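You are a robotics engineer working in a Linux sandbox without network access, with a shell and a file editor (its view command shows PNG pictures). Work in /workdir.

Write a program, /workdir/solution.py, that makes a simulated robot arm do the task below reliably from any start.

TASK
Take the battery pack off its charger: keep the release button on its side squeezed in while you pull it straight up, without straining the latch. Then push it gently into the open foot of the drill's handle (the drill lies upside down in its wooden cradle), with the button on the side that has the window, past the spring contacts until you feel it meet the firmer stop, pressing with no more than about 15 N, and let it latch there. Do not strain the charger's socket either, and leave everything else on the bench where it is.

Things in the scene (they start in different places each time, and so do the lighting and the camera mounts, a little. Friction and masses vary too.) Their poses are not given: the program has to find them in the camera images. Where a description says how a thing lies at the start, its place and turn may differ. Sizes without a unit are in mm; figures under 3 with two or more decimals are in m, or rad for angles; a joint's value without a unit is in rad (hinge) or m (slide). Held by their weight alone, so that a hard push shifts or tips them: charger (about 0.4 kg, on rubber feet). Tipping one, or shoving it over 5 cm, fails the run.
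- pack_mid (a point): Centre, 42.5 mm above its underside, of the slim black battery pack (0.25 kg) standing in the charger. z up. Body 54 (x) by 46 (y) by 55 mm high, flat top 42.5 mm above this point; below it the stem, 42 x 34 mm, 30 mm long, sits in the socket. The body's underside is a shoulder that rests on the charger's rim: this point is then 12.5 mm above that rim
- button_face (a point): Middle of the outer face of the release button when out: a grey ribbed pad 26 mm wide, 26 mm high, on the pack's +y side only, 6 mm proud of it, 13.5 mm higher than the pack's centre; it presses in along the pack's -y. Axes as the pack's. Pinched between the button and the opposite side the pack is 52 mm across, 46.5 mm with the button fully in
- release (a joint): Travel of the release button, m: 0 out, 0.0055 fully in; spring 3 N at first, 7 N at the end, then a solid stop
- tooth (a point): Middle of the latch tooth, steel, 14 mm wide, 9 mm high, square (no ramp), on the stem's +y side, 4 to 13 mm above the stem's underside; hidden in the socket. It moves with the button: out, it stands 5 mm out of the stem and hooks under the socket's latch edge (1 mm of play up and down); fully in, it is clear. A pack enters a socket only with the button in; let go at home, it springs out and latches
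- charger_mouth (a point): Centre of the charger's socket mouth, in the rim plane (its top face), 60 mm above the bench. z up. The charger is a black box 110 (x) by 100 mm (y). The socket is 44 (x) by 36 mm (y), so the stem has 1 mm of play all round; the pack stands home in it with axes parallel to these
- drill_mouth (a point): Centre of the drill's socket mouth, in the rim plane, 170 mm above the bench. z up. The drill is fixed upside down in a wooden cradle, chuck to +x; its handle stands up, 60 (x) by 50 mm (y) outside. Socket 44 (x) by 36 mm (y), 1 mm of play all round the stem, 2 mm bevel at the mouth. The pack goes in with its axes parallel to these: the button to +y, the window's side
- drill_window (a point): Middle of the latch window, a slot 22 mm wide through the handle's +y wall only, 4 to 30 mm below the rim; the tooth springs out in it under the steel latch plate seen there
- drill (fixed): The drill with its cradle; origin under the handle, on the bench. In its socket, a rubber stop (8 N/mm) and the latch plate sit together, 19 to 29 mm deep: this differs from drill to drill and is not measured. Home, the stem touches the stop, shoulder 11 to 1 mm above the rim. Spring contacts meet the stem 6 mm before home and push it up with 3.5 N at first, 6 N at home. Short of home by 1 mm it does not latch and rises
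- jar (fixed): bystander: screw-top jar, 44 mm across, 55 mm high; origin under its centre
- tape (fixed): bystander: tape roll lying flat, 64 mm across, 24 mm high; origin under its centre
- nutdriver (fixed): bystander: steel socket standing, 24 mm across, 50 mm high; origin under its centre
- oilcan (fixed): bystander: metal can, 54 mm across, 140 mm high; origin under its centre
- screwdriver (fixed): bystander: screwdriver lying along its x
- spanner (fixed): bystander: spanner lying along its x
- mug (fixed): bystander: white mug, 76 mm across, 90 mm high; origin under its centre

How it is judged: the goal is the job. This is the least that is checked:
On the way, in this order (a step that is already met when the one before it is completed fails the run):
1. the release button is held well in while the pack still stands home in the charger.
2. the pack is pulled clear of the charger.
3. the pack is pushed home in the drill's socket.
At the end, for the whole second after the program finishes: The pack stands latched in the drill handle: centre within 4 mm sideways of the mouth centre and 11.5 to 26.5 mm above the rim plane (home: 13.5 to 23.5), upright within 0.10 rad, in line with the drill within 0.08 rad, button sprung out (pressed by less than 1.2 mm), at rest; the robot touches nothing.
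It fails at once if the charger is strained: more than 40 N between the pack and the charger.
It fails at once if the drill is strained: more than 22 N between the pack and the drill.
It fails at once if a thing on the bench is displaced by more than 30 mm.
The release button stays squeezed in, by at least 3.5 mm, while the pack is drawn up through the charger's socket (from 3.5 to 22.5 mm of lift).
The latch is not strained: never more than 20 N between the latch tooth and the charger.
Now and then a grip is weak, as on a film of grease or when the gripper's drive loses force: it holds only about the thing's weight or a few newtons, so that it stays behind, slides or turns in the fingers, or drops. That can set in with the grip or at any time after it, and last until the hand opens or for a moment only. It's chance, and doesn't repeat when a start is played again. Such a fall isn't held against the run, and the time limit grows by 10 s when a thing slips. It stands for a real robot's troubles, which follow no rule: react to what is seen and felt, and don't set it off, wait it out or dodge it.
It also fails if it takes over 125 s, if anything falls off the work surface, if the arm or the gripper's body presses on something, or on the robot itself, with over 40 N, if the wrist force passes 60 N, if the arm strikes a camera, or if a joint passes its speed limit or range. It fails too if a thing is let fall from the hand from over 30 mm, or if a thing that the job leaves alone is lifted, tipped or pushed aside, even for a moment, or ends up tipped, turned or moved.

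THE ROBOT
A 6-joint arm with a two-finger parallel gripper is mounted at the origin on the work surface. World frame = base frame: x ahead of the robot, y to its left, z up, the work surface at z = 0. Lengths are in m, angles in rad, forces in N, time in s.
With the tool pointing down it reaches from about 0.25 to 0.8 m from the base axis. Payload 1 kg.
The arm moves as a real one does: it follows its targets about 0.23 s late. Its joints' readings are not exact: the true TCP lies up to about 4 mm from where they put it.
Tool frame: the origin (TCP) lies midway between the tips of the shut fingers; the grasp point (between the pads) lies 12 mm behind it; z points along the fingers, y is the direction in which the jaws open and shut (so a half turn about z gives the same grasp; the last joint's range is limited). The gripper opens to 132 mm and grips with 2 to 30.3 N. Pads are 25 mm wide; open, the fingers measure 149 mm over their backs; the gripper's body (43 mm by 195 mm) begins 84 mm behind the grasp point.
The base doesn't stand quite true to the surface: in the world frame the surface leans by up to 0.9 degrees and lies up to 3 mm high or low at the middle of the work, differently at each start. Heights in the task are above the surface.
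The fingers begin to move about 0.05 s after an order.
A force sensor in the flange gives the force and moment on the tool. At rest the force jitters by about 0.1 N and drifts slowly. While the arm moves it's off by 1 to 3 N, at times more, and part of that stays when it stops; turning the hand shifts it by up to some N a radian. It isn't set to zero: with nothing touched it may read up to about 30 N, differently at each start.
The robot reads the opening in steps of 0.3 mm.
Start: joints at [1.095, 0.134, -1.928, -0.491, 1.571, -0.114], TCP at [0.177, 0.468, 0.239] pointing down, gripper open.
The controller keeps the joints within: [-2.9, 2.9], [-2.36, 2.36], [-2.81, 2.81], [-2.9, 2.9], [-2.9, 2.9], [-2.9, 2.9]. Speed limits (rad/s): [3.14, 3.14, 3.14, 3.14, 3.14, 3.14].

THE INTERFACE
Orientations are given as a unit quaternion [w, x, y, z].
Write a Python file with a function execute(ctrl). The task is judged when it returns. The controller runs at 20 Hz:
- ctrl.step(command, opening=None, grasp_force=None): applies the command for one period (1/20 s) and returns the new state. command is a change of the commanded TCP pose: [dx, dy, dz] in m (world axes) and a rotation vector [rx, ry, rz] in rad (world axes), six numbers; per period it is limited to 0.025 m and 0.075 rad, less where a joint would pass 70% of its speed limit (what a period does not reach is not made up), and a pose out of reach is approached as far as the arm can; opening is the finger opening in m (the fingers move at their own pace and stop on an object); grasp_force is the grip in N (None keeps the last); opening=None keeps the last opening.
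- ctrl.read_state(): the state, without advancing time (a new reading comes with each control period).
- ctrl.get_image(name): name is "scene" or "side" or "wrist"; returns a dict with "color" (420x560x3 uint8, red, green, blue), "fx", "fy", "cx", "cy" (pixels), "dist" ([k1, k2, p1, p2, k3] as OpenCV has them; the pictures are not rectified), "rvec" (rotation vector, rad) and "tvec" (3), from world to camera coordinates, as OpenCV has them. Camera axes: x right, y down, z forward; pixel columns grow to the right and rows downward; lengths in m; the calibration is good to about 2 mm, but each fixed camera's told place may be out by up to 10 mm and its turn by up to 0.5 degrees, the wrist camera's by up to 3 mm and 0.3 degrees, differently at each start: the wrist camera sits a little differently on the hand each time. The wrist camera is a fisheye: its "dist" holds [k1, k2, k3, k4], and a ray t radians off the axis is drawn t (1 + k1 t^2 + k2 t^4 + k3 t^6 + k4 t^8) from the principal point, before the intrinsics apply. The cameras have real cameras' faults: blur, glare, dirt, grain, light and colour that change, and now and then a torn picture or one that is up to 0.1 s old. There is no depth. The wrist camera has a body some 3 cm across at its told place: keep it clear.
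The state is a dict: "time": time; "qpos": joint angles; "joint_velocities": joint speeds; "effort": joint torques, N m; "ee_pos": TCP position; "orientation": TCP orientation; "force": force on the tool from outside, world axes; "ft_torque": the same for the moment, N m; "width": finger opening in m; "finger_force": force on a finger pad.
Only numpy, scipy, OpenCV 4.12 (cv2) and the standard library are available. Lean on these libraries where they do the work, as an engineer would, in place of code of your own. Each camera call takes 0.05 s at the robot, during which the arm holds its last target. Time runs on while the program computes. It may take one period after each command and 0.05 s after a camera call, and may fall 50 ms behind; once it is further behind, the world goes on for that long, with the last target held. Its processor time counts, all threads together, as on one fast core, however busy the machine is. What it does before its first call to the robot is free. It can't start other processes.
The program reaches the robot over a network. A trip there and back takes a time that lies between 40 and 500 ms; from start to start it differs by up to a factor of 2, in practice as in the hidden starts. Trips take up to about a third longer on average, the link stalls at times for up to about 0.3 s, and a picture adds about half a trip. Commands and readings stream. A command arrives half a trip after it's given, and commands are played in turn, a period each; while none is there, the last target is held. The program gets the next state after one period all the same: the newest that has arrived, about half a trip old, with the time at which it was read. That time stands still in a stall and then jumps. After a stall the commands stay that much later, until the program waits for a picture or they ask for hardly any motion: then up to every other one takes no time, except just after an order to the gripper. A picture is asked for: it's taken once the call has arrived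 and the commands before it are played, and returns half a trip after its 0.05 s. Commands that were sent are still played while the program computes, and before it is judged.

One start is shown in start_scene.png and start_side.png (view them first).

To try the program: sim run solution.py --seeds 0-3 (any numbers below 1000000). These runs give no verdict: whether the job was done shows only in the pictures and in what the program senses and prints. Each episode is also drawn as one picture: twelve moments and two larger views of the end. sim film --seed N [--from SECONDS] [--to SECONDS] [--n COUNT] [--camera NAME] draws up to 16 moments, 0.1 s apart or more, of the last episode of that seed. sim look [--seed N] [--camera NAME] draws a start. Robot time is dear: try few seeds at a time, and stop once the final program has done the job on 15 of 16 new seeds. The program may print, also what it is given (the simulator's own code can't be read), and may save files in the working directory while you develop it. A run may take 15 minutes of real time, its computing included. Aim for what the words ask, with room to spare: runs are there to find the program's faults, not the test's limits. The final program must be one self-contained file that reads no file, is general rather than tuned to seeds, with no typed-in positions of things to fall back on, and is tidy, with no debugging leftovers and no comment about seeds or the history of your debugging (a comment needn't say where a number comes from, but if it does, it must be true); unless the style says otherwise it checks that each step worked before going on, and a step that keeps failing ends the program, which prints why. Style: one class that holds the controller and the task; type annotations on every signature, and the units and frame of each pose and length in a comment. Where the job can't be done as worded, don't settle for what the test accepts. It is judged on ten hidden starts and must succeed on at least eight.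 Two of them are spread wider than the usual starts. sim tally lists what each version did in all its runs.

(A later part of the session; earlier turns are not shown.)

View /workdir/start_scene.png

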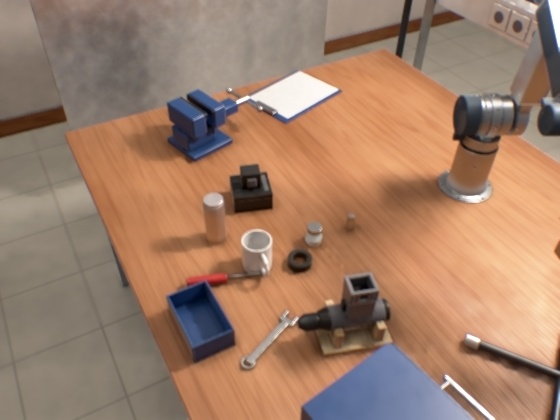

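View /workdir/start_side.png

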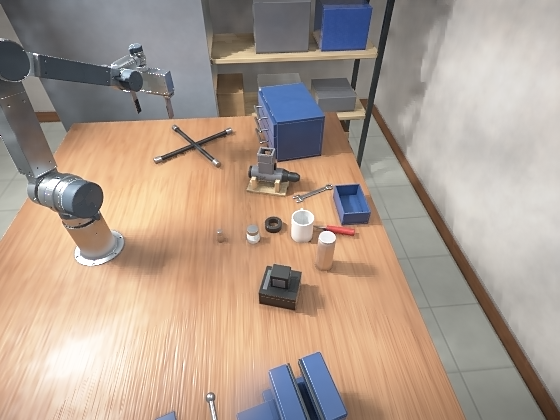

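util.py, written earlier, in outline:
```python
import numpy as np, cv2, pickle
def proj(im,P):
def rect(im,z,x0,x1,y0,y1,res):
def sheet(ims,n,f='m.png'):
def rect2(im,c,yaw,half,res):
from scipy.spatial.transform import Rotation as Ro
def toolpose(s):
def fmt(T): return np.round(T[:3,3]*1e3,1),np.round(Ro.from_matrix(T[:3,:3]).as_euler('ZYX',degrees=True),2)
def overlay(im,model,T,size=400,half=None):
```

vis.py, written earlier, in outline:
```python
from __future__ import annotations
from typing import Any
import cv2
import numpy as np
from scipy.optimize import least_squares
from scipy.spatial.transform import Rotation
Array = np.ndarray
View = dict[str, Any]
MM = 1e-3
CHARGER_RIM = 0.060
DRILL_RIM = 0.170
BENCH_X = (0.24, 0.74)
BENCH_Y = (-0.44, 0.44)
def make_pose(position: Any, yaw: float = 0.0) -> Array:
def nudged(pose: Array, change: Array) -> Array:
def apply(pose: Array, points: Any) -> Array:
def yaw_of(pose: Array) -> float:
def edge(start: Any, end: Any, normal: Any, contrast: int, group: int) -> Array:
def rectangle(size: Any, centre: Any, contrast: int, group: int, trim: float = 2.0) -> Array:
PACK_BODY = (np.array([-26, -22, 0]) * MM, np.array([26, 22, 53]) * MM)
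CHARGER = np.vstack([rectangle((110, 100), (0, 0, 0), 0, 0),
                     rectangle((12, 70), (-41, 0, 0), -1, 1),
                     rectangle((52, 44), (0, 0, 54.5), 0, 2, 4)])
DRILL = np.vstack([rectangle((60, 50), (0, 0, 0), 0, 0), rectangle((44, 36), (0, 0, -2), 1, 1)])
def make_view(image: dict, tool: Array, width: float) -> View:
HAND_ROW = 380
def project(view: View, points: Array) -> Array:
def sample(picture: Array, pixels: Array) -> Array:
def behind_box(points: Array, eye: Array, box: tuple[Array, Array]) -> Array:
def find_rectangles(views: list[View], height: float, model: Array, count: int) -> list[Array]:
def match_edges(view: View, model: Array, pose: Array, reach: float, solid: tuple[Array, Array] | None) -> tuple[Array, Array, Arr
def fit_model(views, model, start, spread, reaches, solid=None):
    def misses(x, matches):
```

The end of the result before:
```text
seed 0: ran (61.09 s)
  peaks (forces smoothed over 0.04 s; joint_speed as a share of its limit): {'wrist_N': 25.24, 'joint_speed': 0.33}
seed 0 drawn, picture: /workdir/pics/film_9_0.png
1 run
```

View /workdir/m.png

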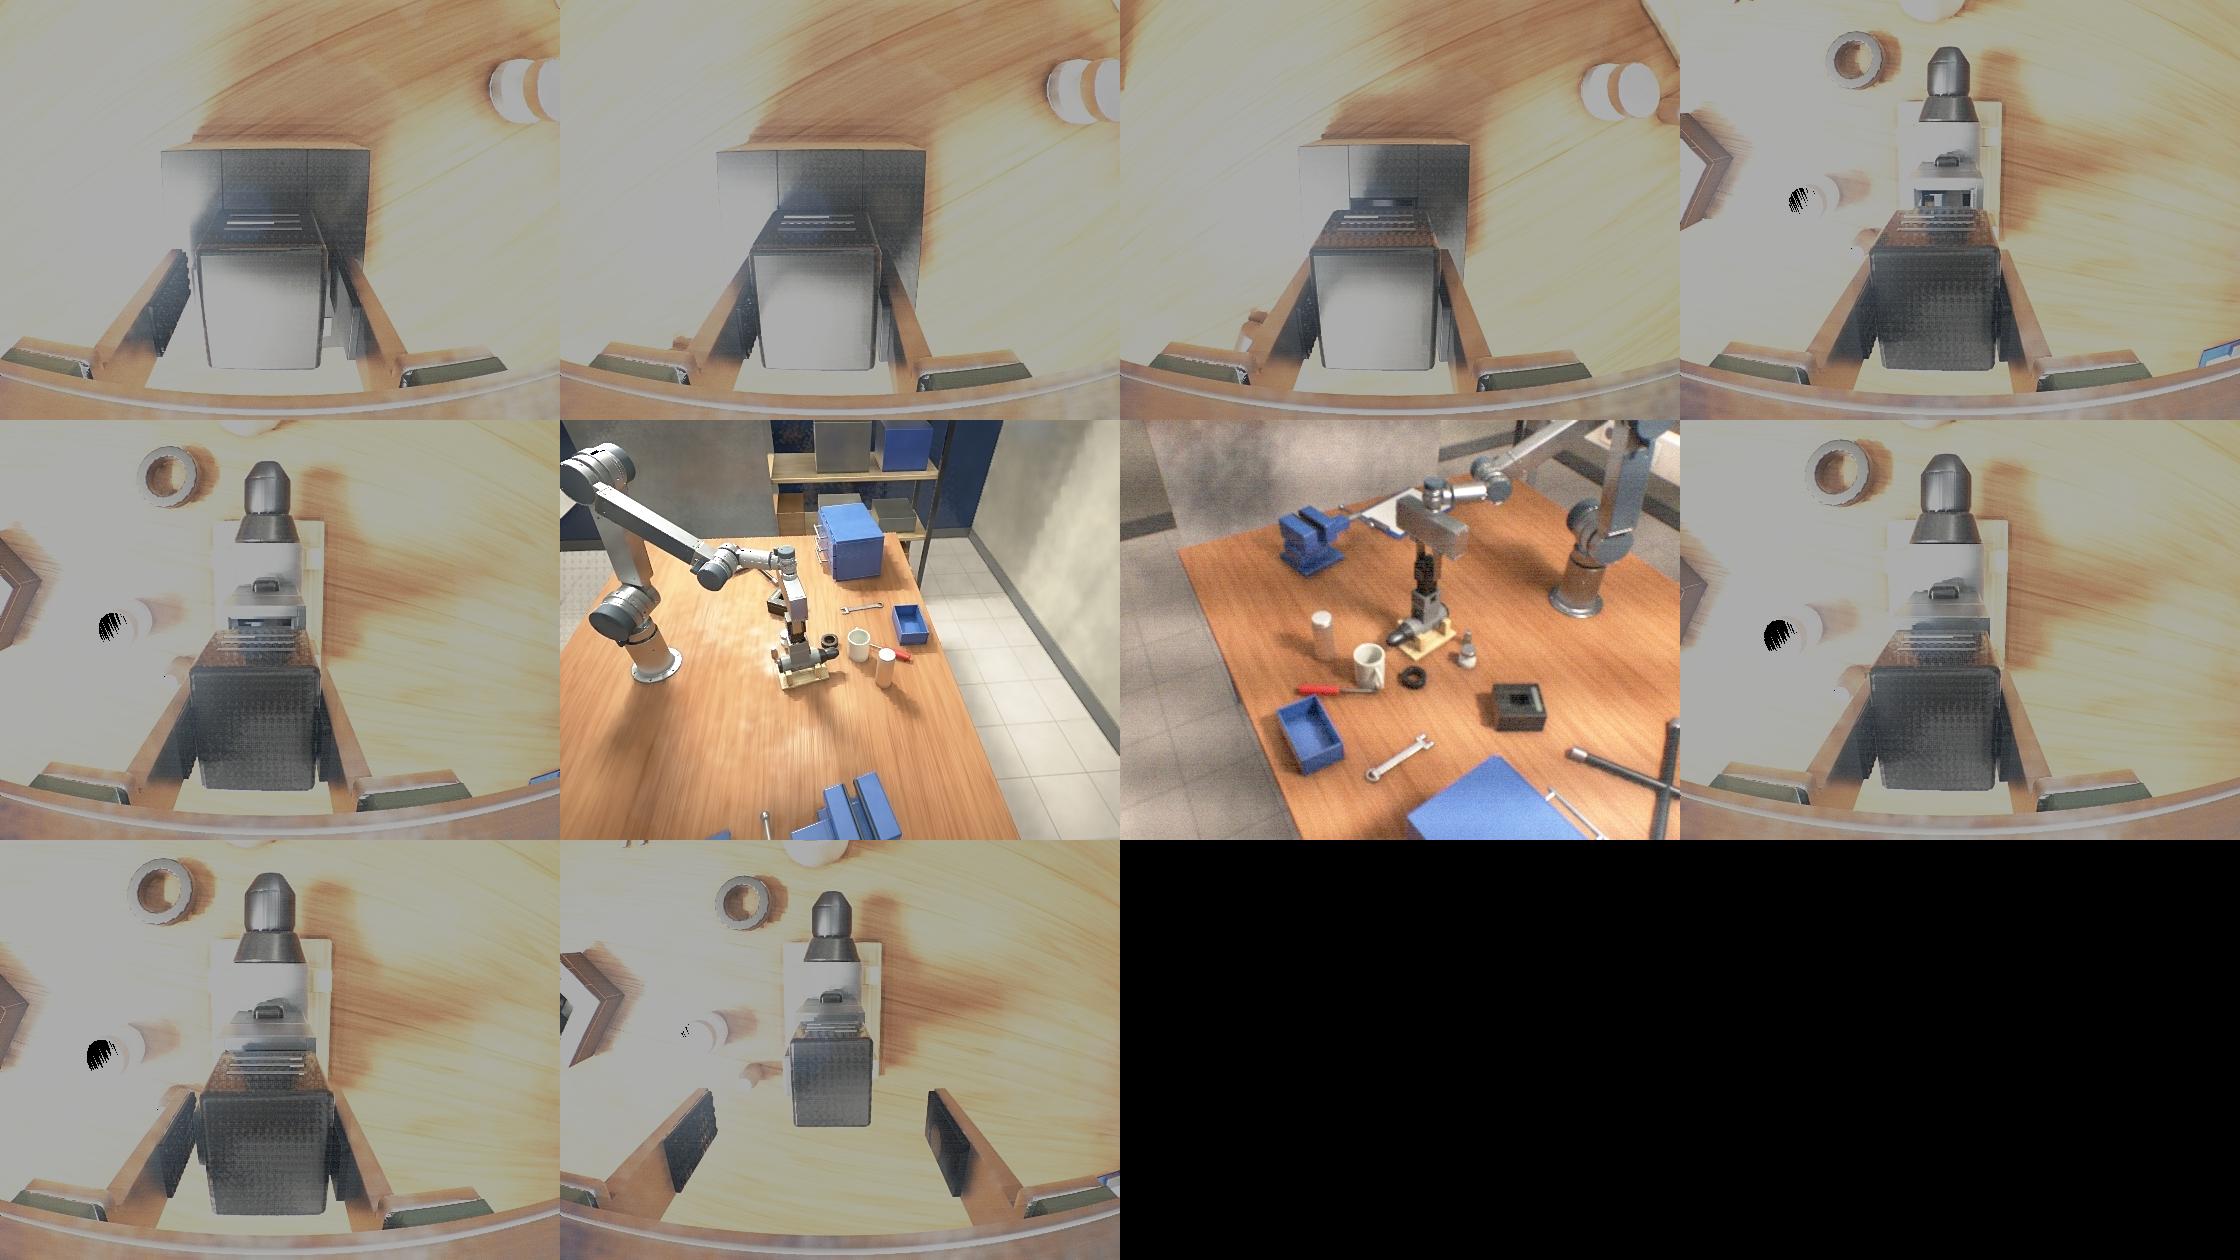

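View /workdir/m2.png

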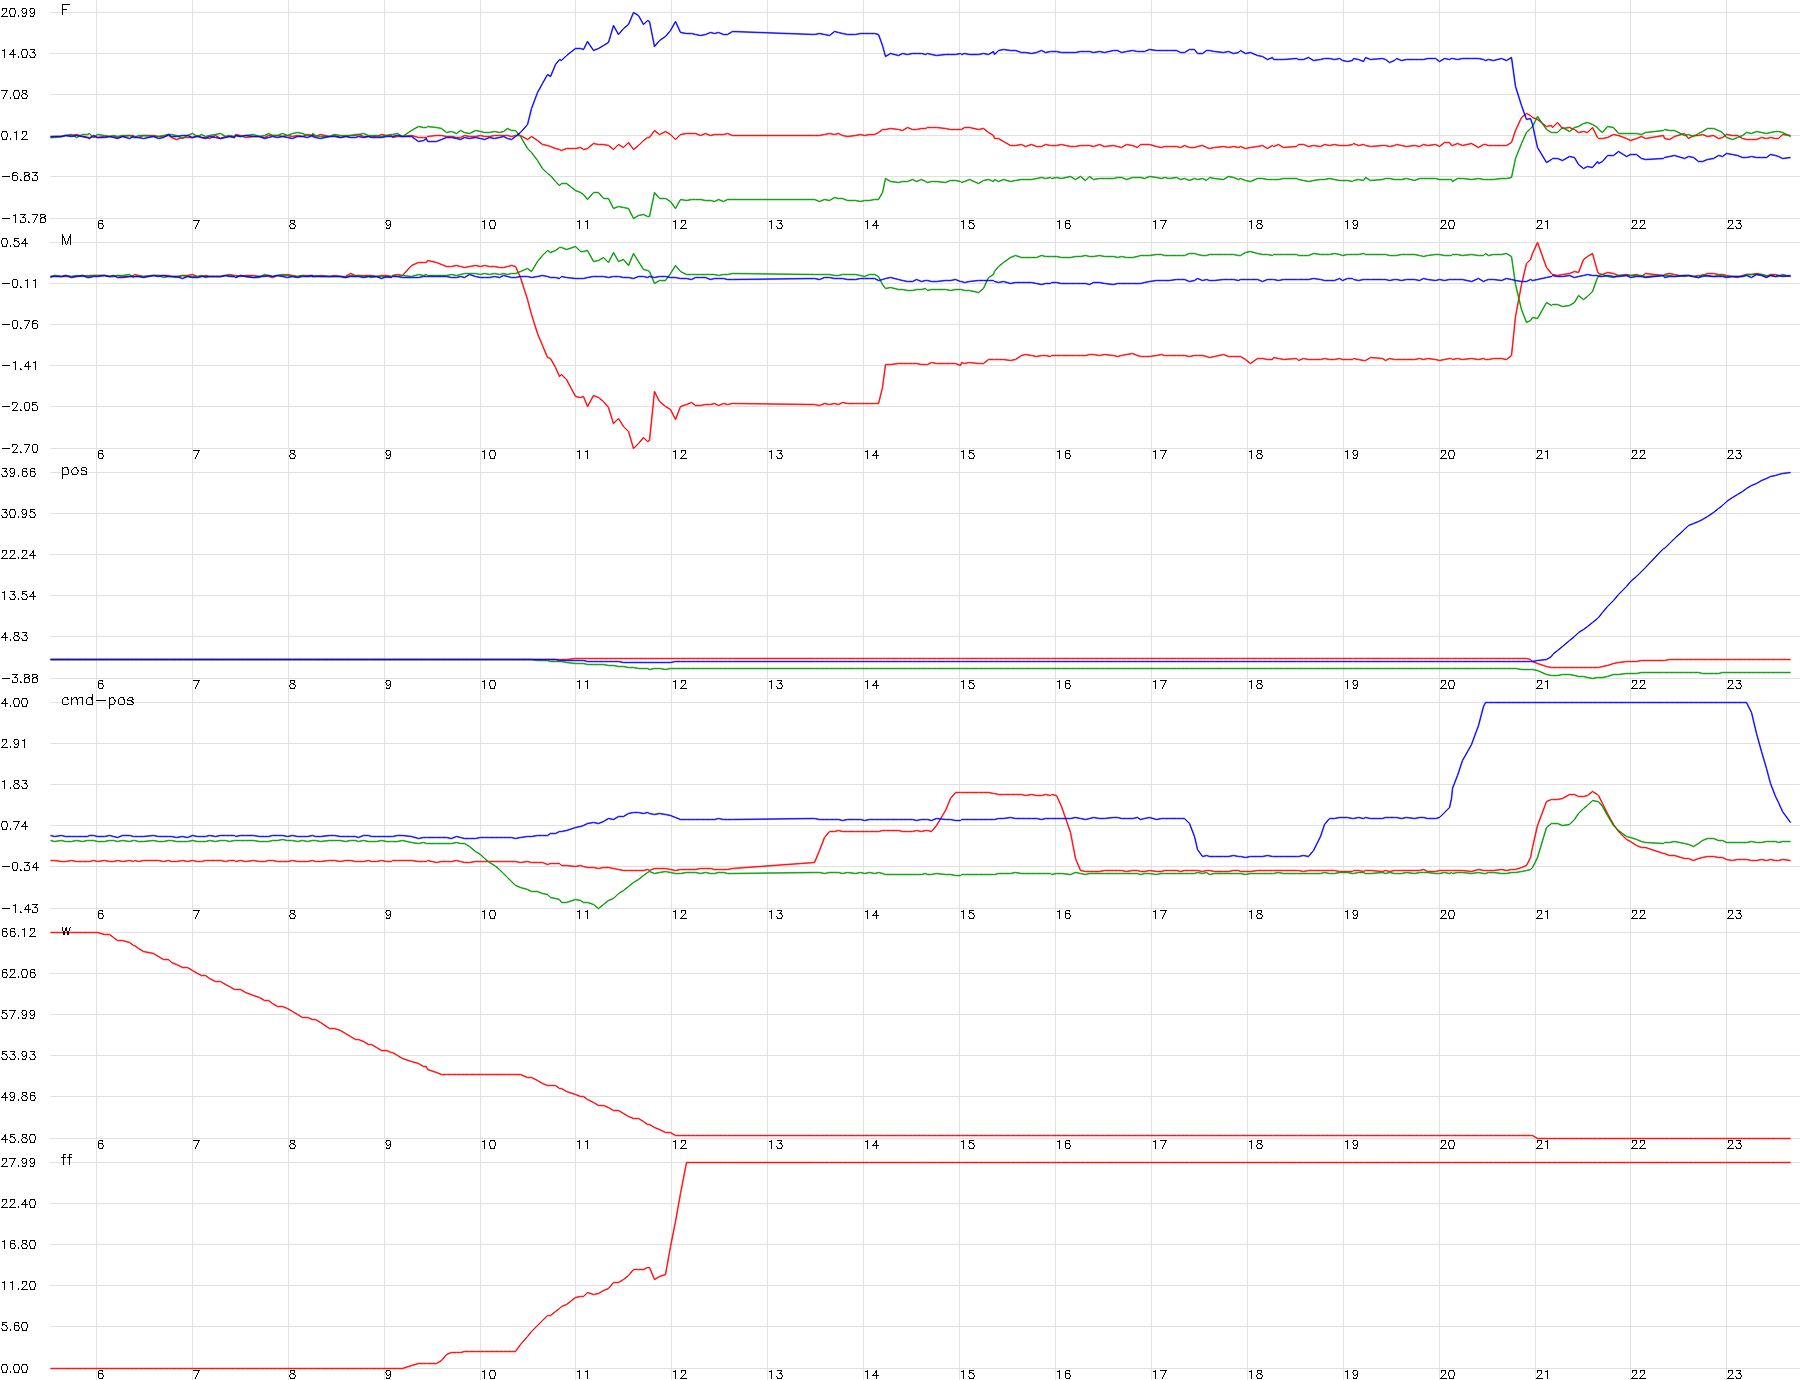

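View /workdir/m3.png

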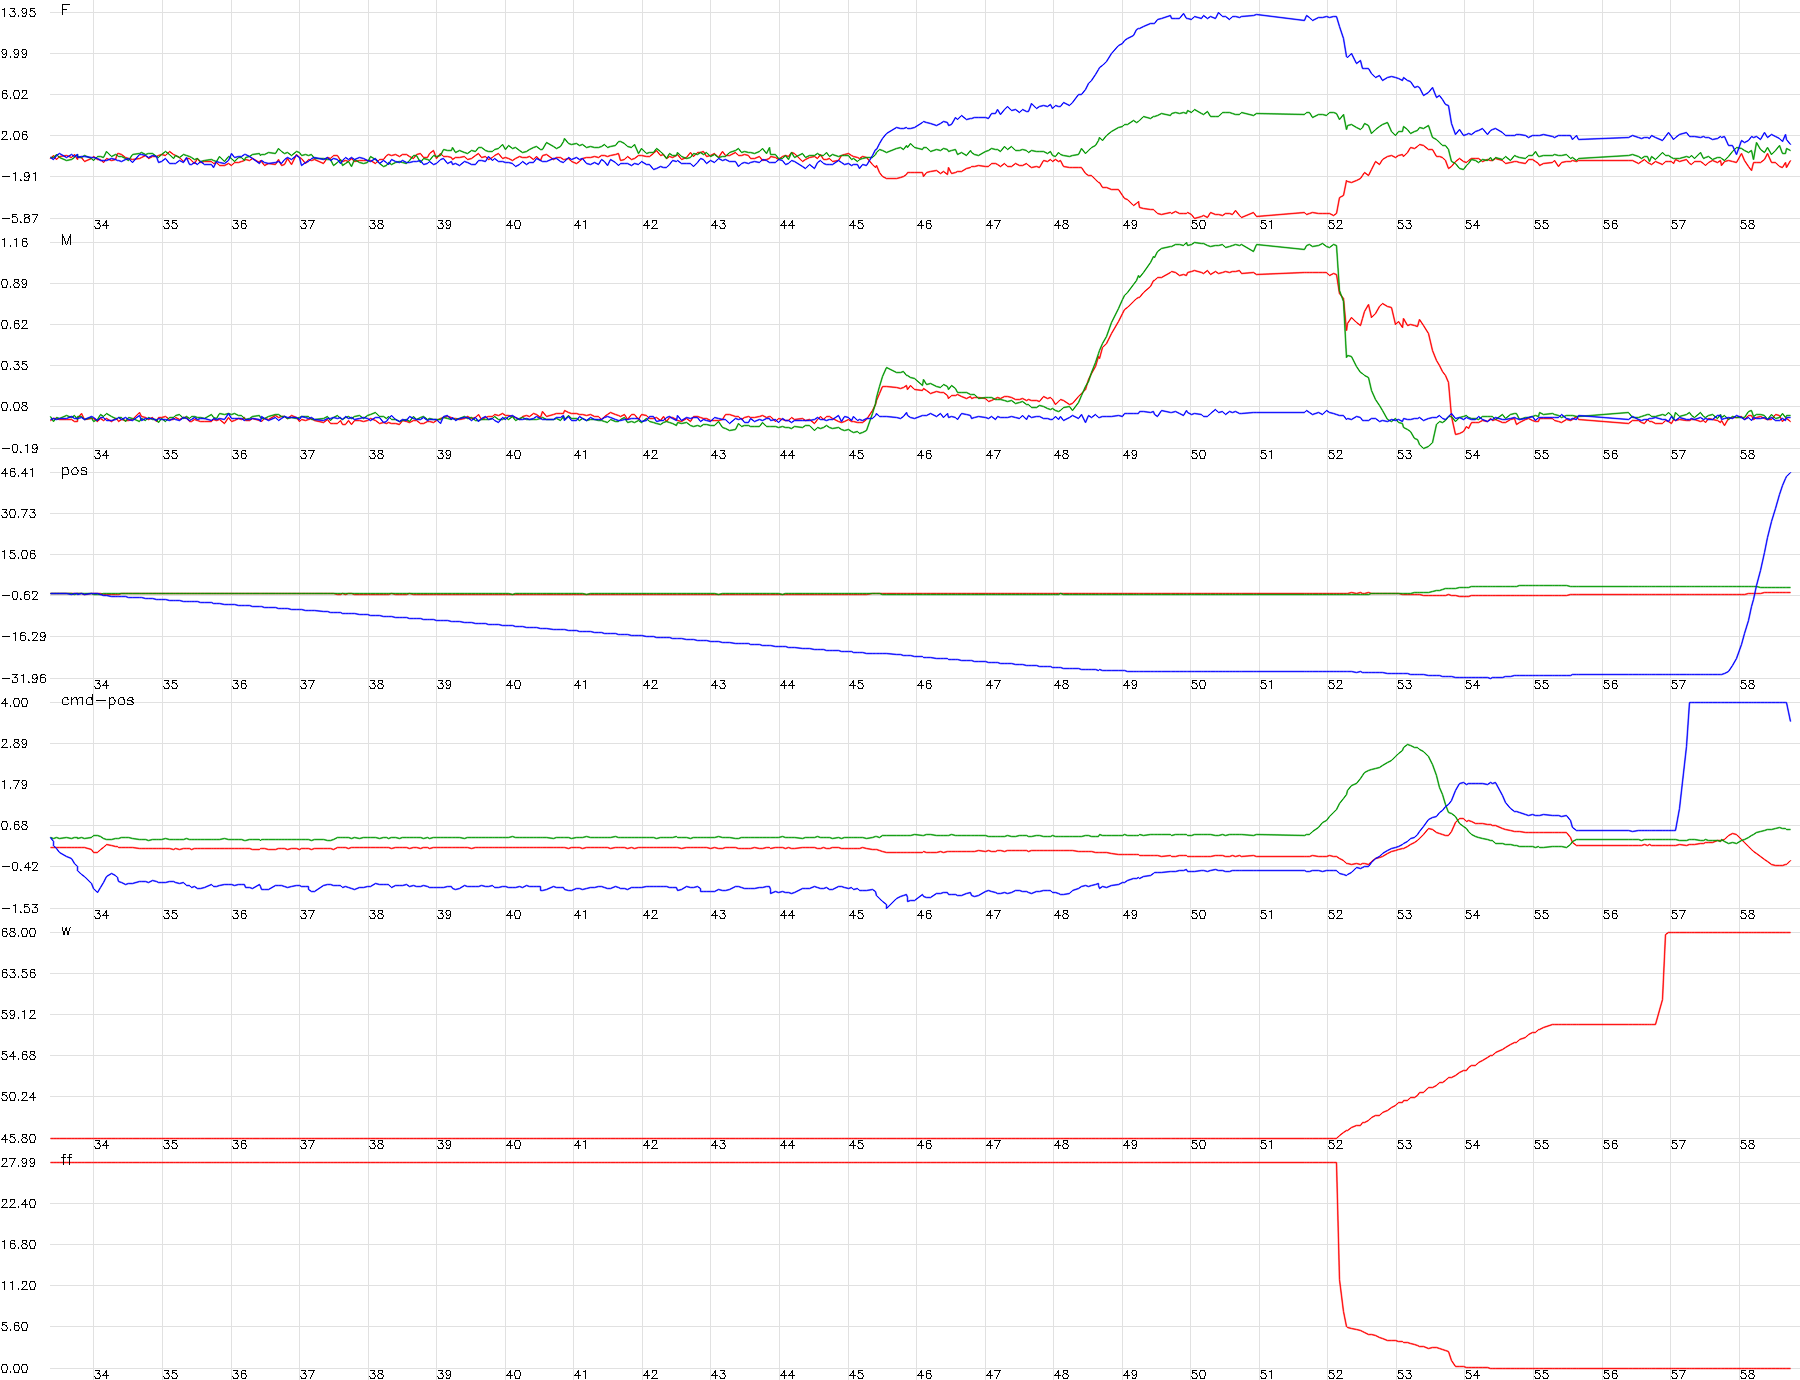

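```bash
cd /workdir; cat > t3.py <<'E'
from util import *
o,l=pickle.load(open('data/probe2.pkl','rb'))
def pl(t0,t1,f):
    L=[x for x in l if t0<x[3]['time']<t1]; t=[x[3]['time'] for x in L]; g=lambda k:np.array([x[3][k] for x in L])
    Rm=toolpose(L[0][3])[:3,:3]*[1,-1,-1]; d=lambda a:a-a[:5].mean(0)
    q=d(g('qpos'))*1e3;e=d(g('effort'));c=np.array([x[1] for x in L])
    plot(t,[('F',d(g('force'))@Rm),('q123',np.clip(q[:,:3],-8,8)),('q456',np.clip(q[:,3:],-8,8)),('e123',e[:,:3]),('e456',e[:,3:]),('pos',np.clip(d(g('ee_pos'))@Rm*1e3,-6,6)),('cmd',np.clip(d(c)@Rm*1e3,-6,6))],f)
pl(8,22,'m2.png');pl(47.5,57.5,'m3.png')
E
python3 t3.py
```

View /workdir/m2.png

View /workdir/m3.png

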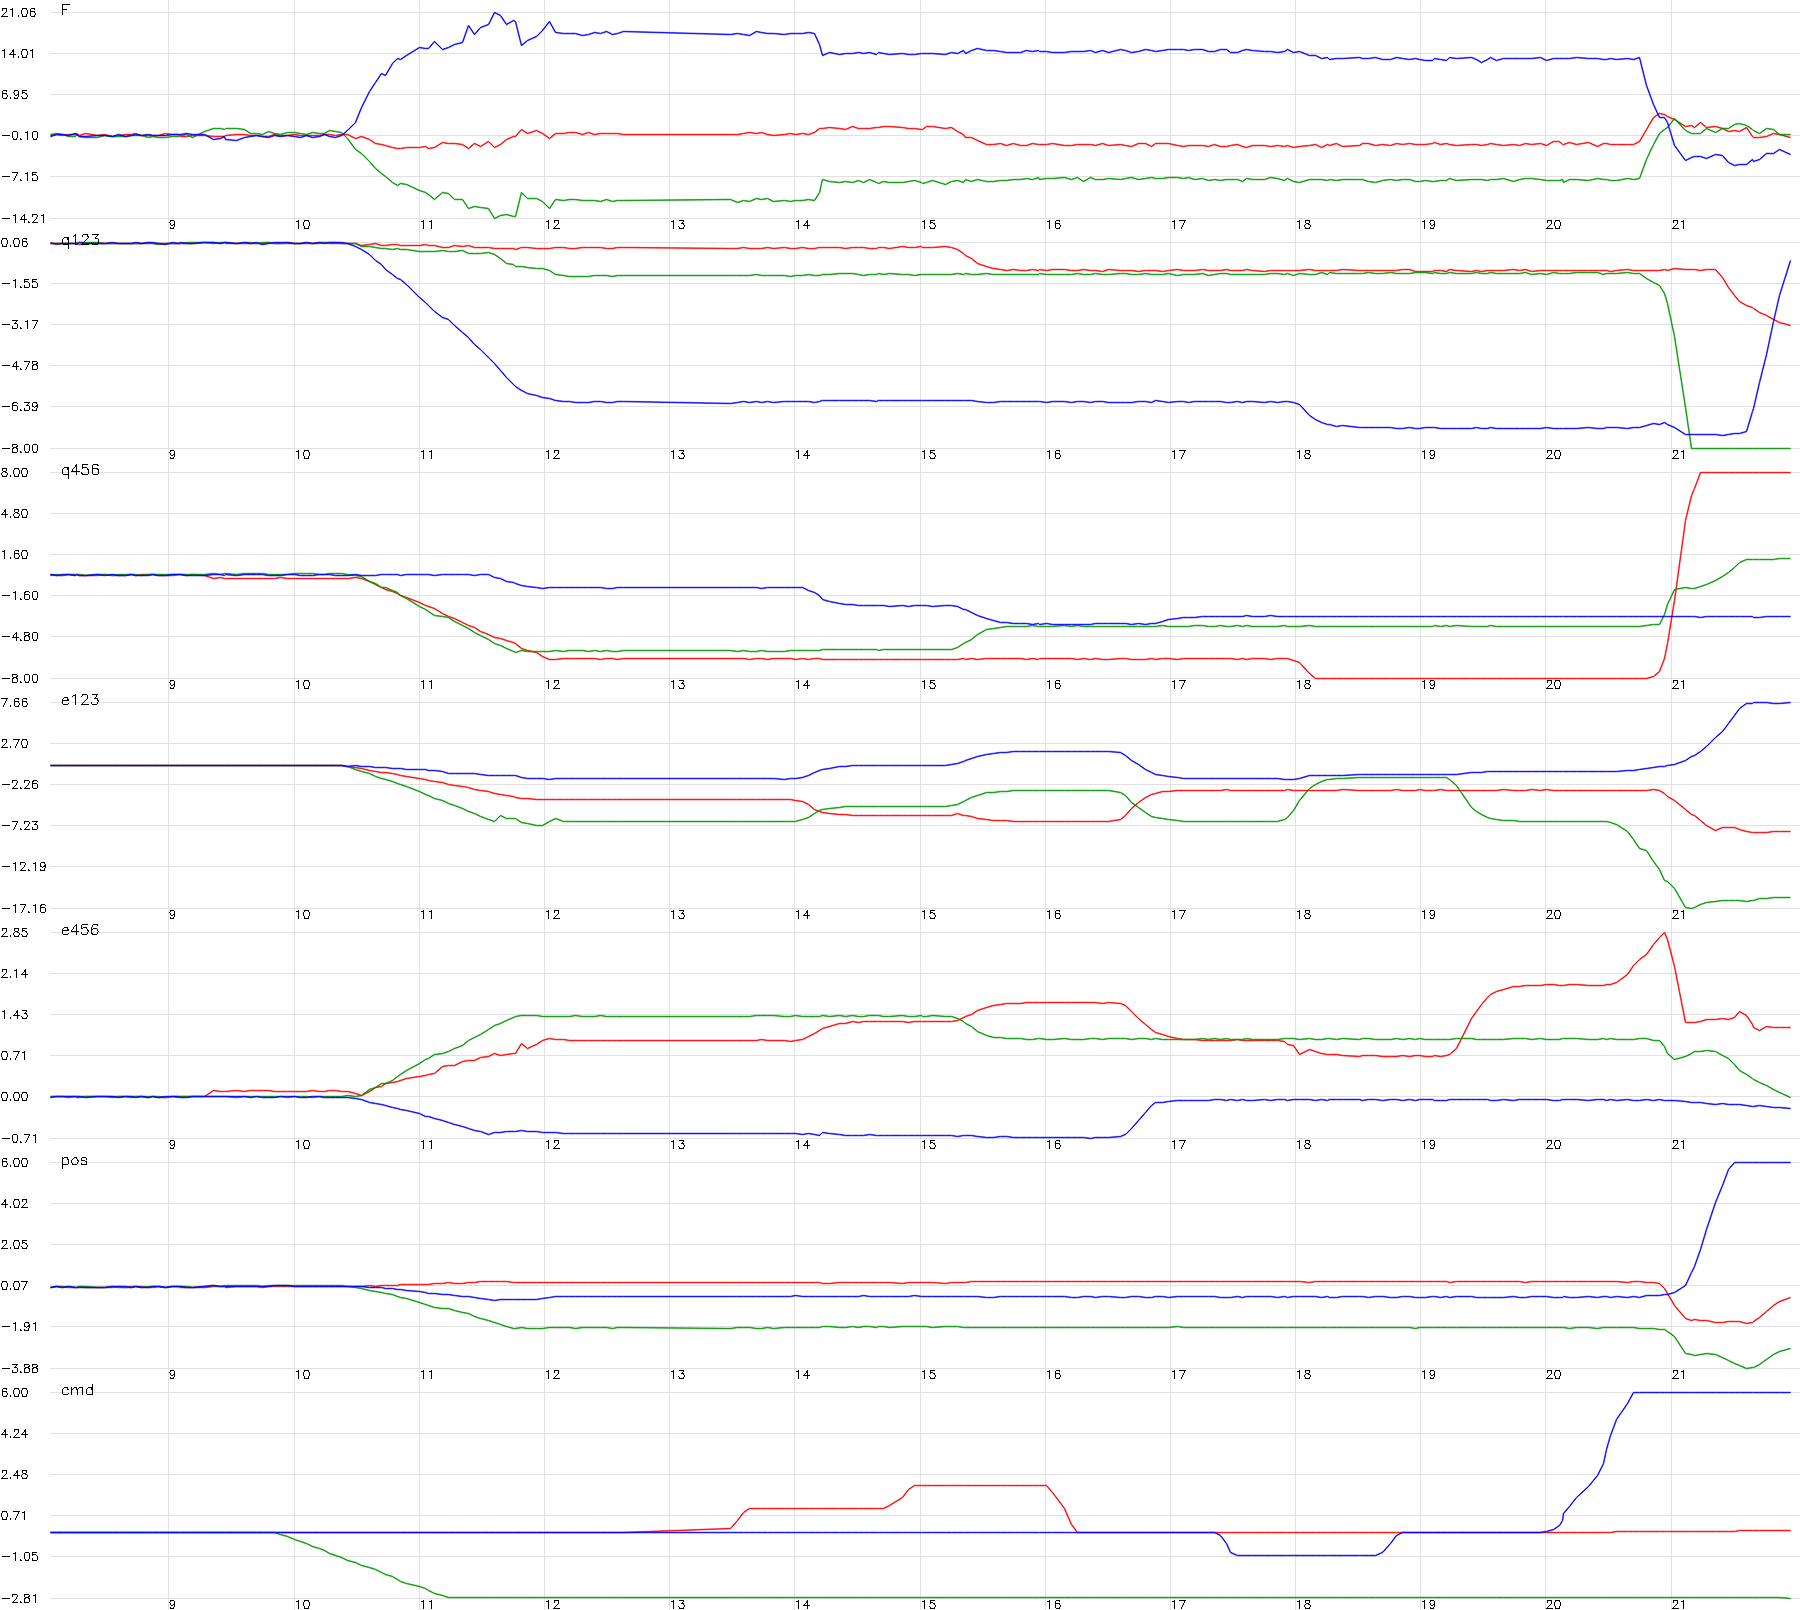

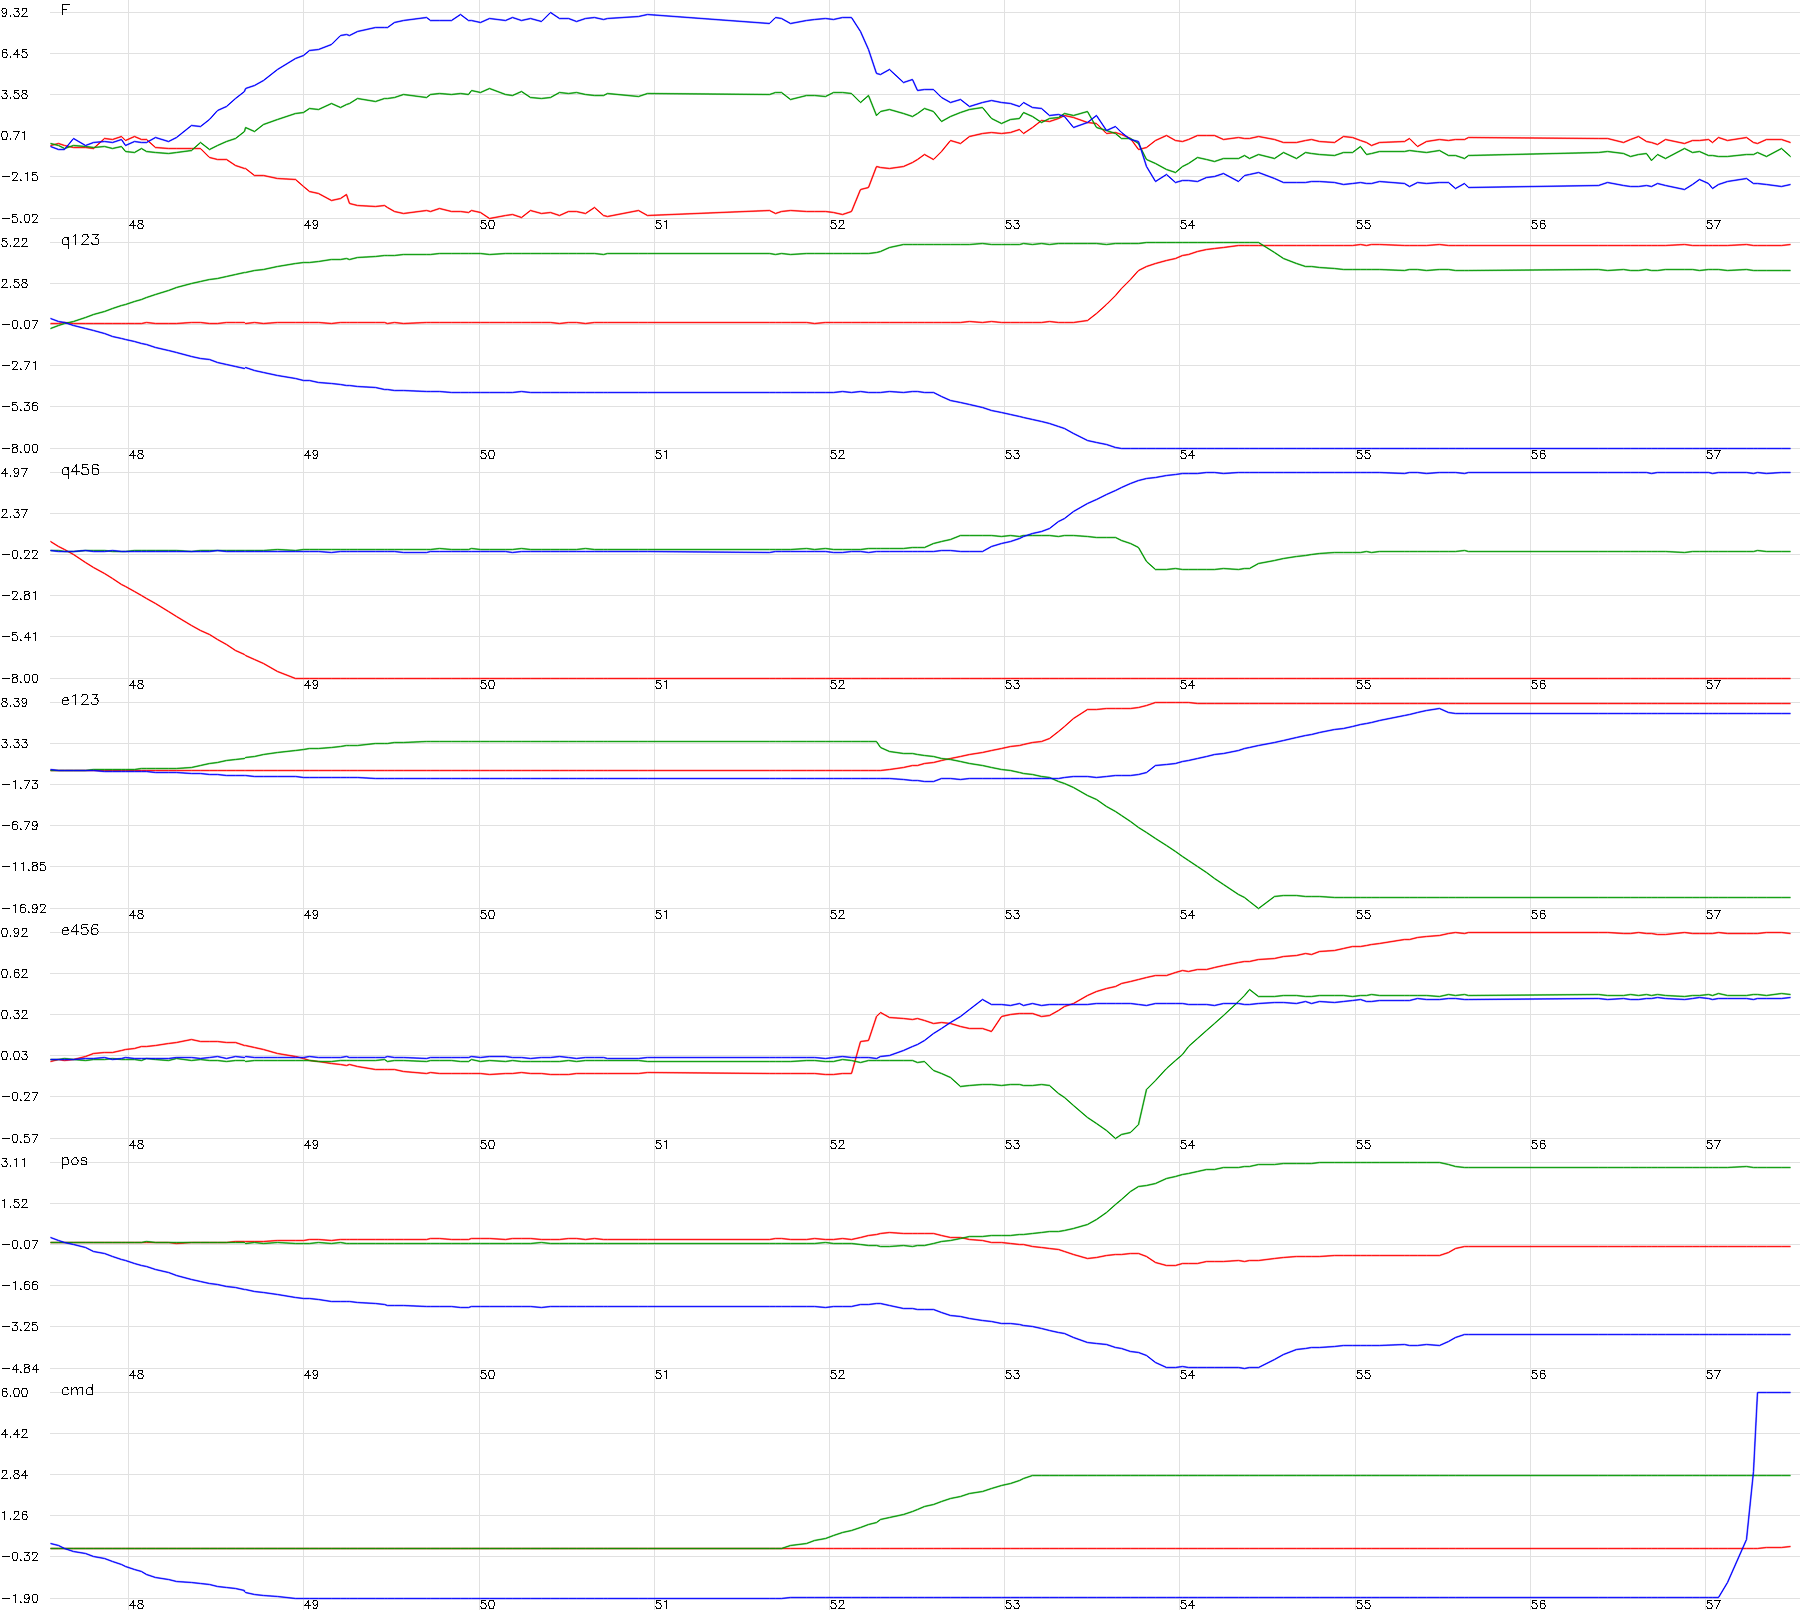

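```bash
cd /workdir; cat > t4.py <<'E'
from util import *
from vis import *
o,l=pickle.load(open('data/probe1.pkl','rb'));o2,_=pickle.load(open('data/probe2.pkl','rb'));o0,_=pickle.load(open('data/probe0.pkl','rb'))
P=make_pose([.4338,.2647,.0685]);P[:3,:3]=Ro.from_euler('ZYX',[-27.26,.41,.98],degrees=True).as_matrix()
def face(im,T,org,u,v,half):
    a=np.linspace(-half,half,600);U,V=np.meshgrid(a,-a); Q=np.array(org)+U[...,None]*np.array(u)+V[...,None]*np.array(v)
    uv=proj(im,apply(T,Q)).astype(np.float32); r=cv2.remap(im['color'],uv,None,cv2.INTER_CUBIC)
    return (255*np.clip(r/np.percentile(r,99.5),0,1)**.7).astype(np.uint8)
D=make_pose([.4886,-.0798,.1754],np.radians(13.75))
sheet([face(o[6][1],P,[.027,0,.03],[0,1,0],[0,0,1],.04),face(o2[0][1],P,[.027,0,.03],[0,1,0],[0,0,1],.04),face(o0[2][1],P,[-.027,0,.03],[0,1,0],[0,0,1],.04),
 face(o[8][1],D,[0,0,-.11],[1,0,0],[0,1,0],.15),face(o[9][1],D,[0,0,-.11],[1,0,0],[0,1,0],.15),face(o0[1][1],D,[0,0,-.06],[1,0,0],[0,0,1],.15)],3)
def ray(im,u,v):
    R=cv2.Rodrigues(np.array(im['rvec']))[0]; d=R.T@[(u-im['cx'])/im['fx'],(v-im['cy'])/im['fy'],1]; return -R.T@im['tvec'],d
def tri(a,b):
    (c,d),(e,f)=a,b; s=np.linalg.lstsq(np.c_[d,-f],e-c,rcond=None)[0]; return c+d*s[0],e+f*s[1]
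print(tri(ray(o0[0][1],377,337),ray(o0[1][1],274,116)),tri(ray(o0[0][1],288,397),ray(o0[1][1],324,113)))
E
python3 t4.py
```

View /workdir/m.png

```text
(array([0.64604865, 0.43902726, 0.22034054]), array([0.63997592, 0.44075429, 0.22278313])) (array([0.84525069, 0.46129824, 0.21636701]), array([0.84869433, 0.46023128, 0.21583008]))
```

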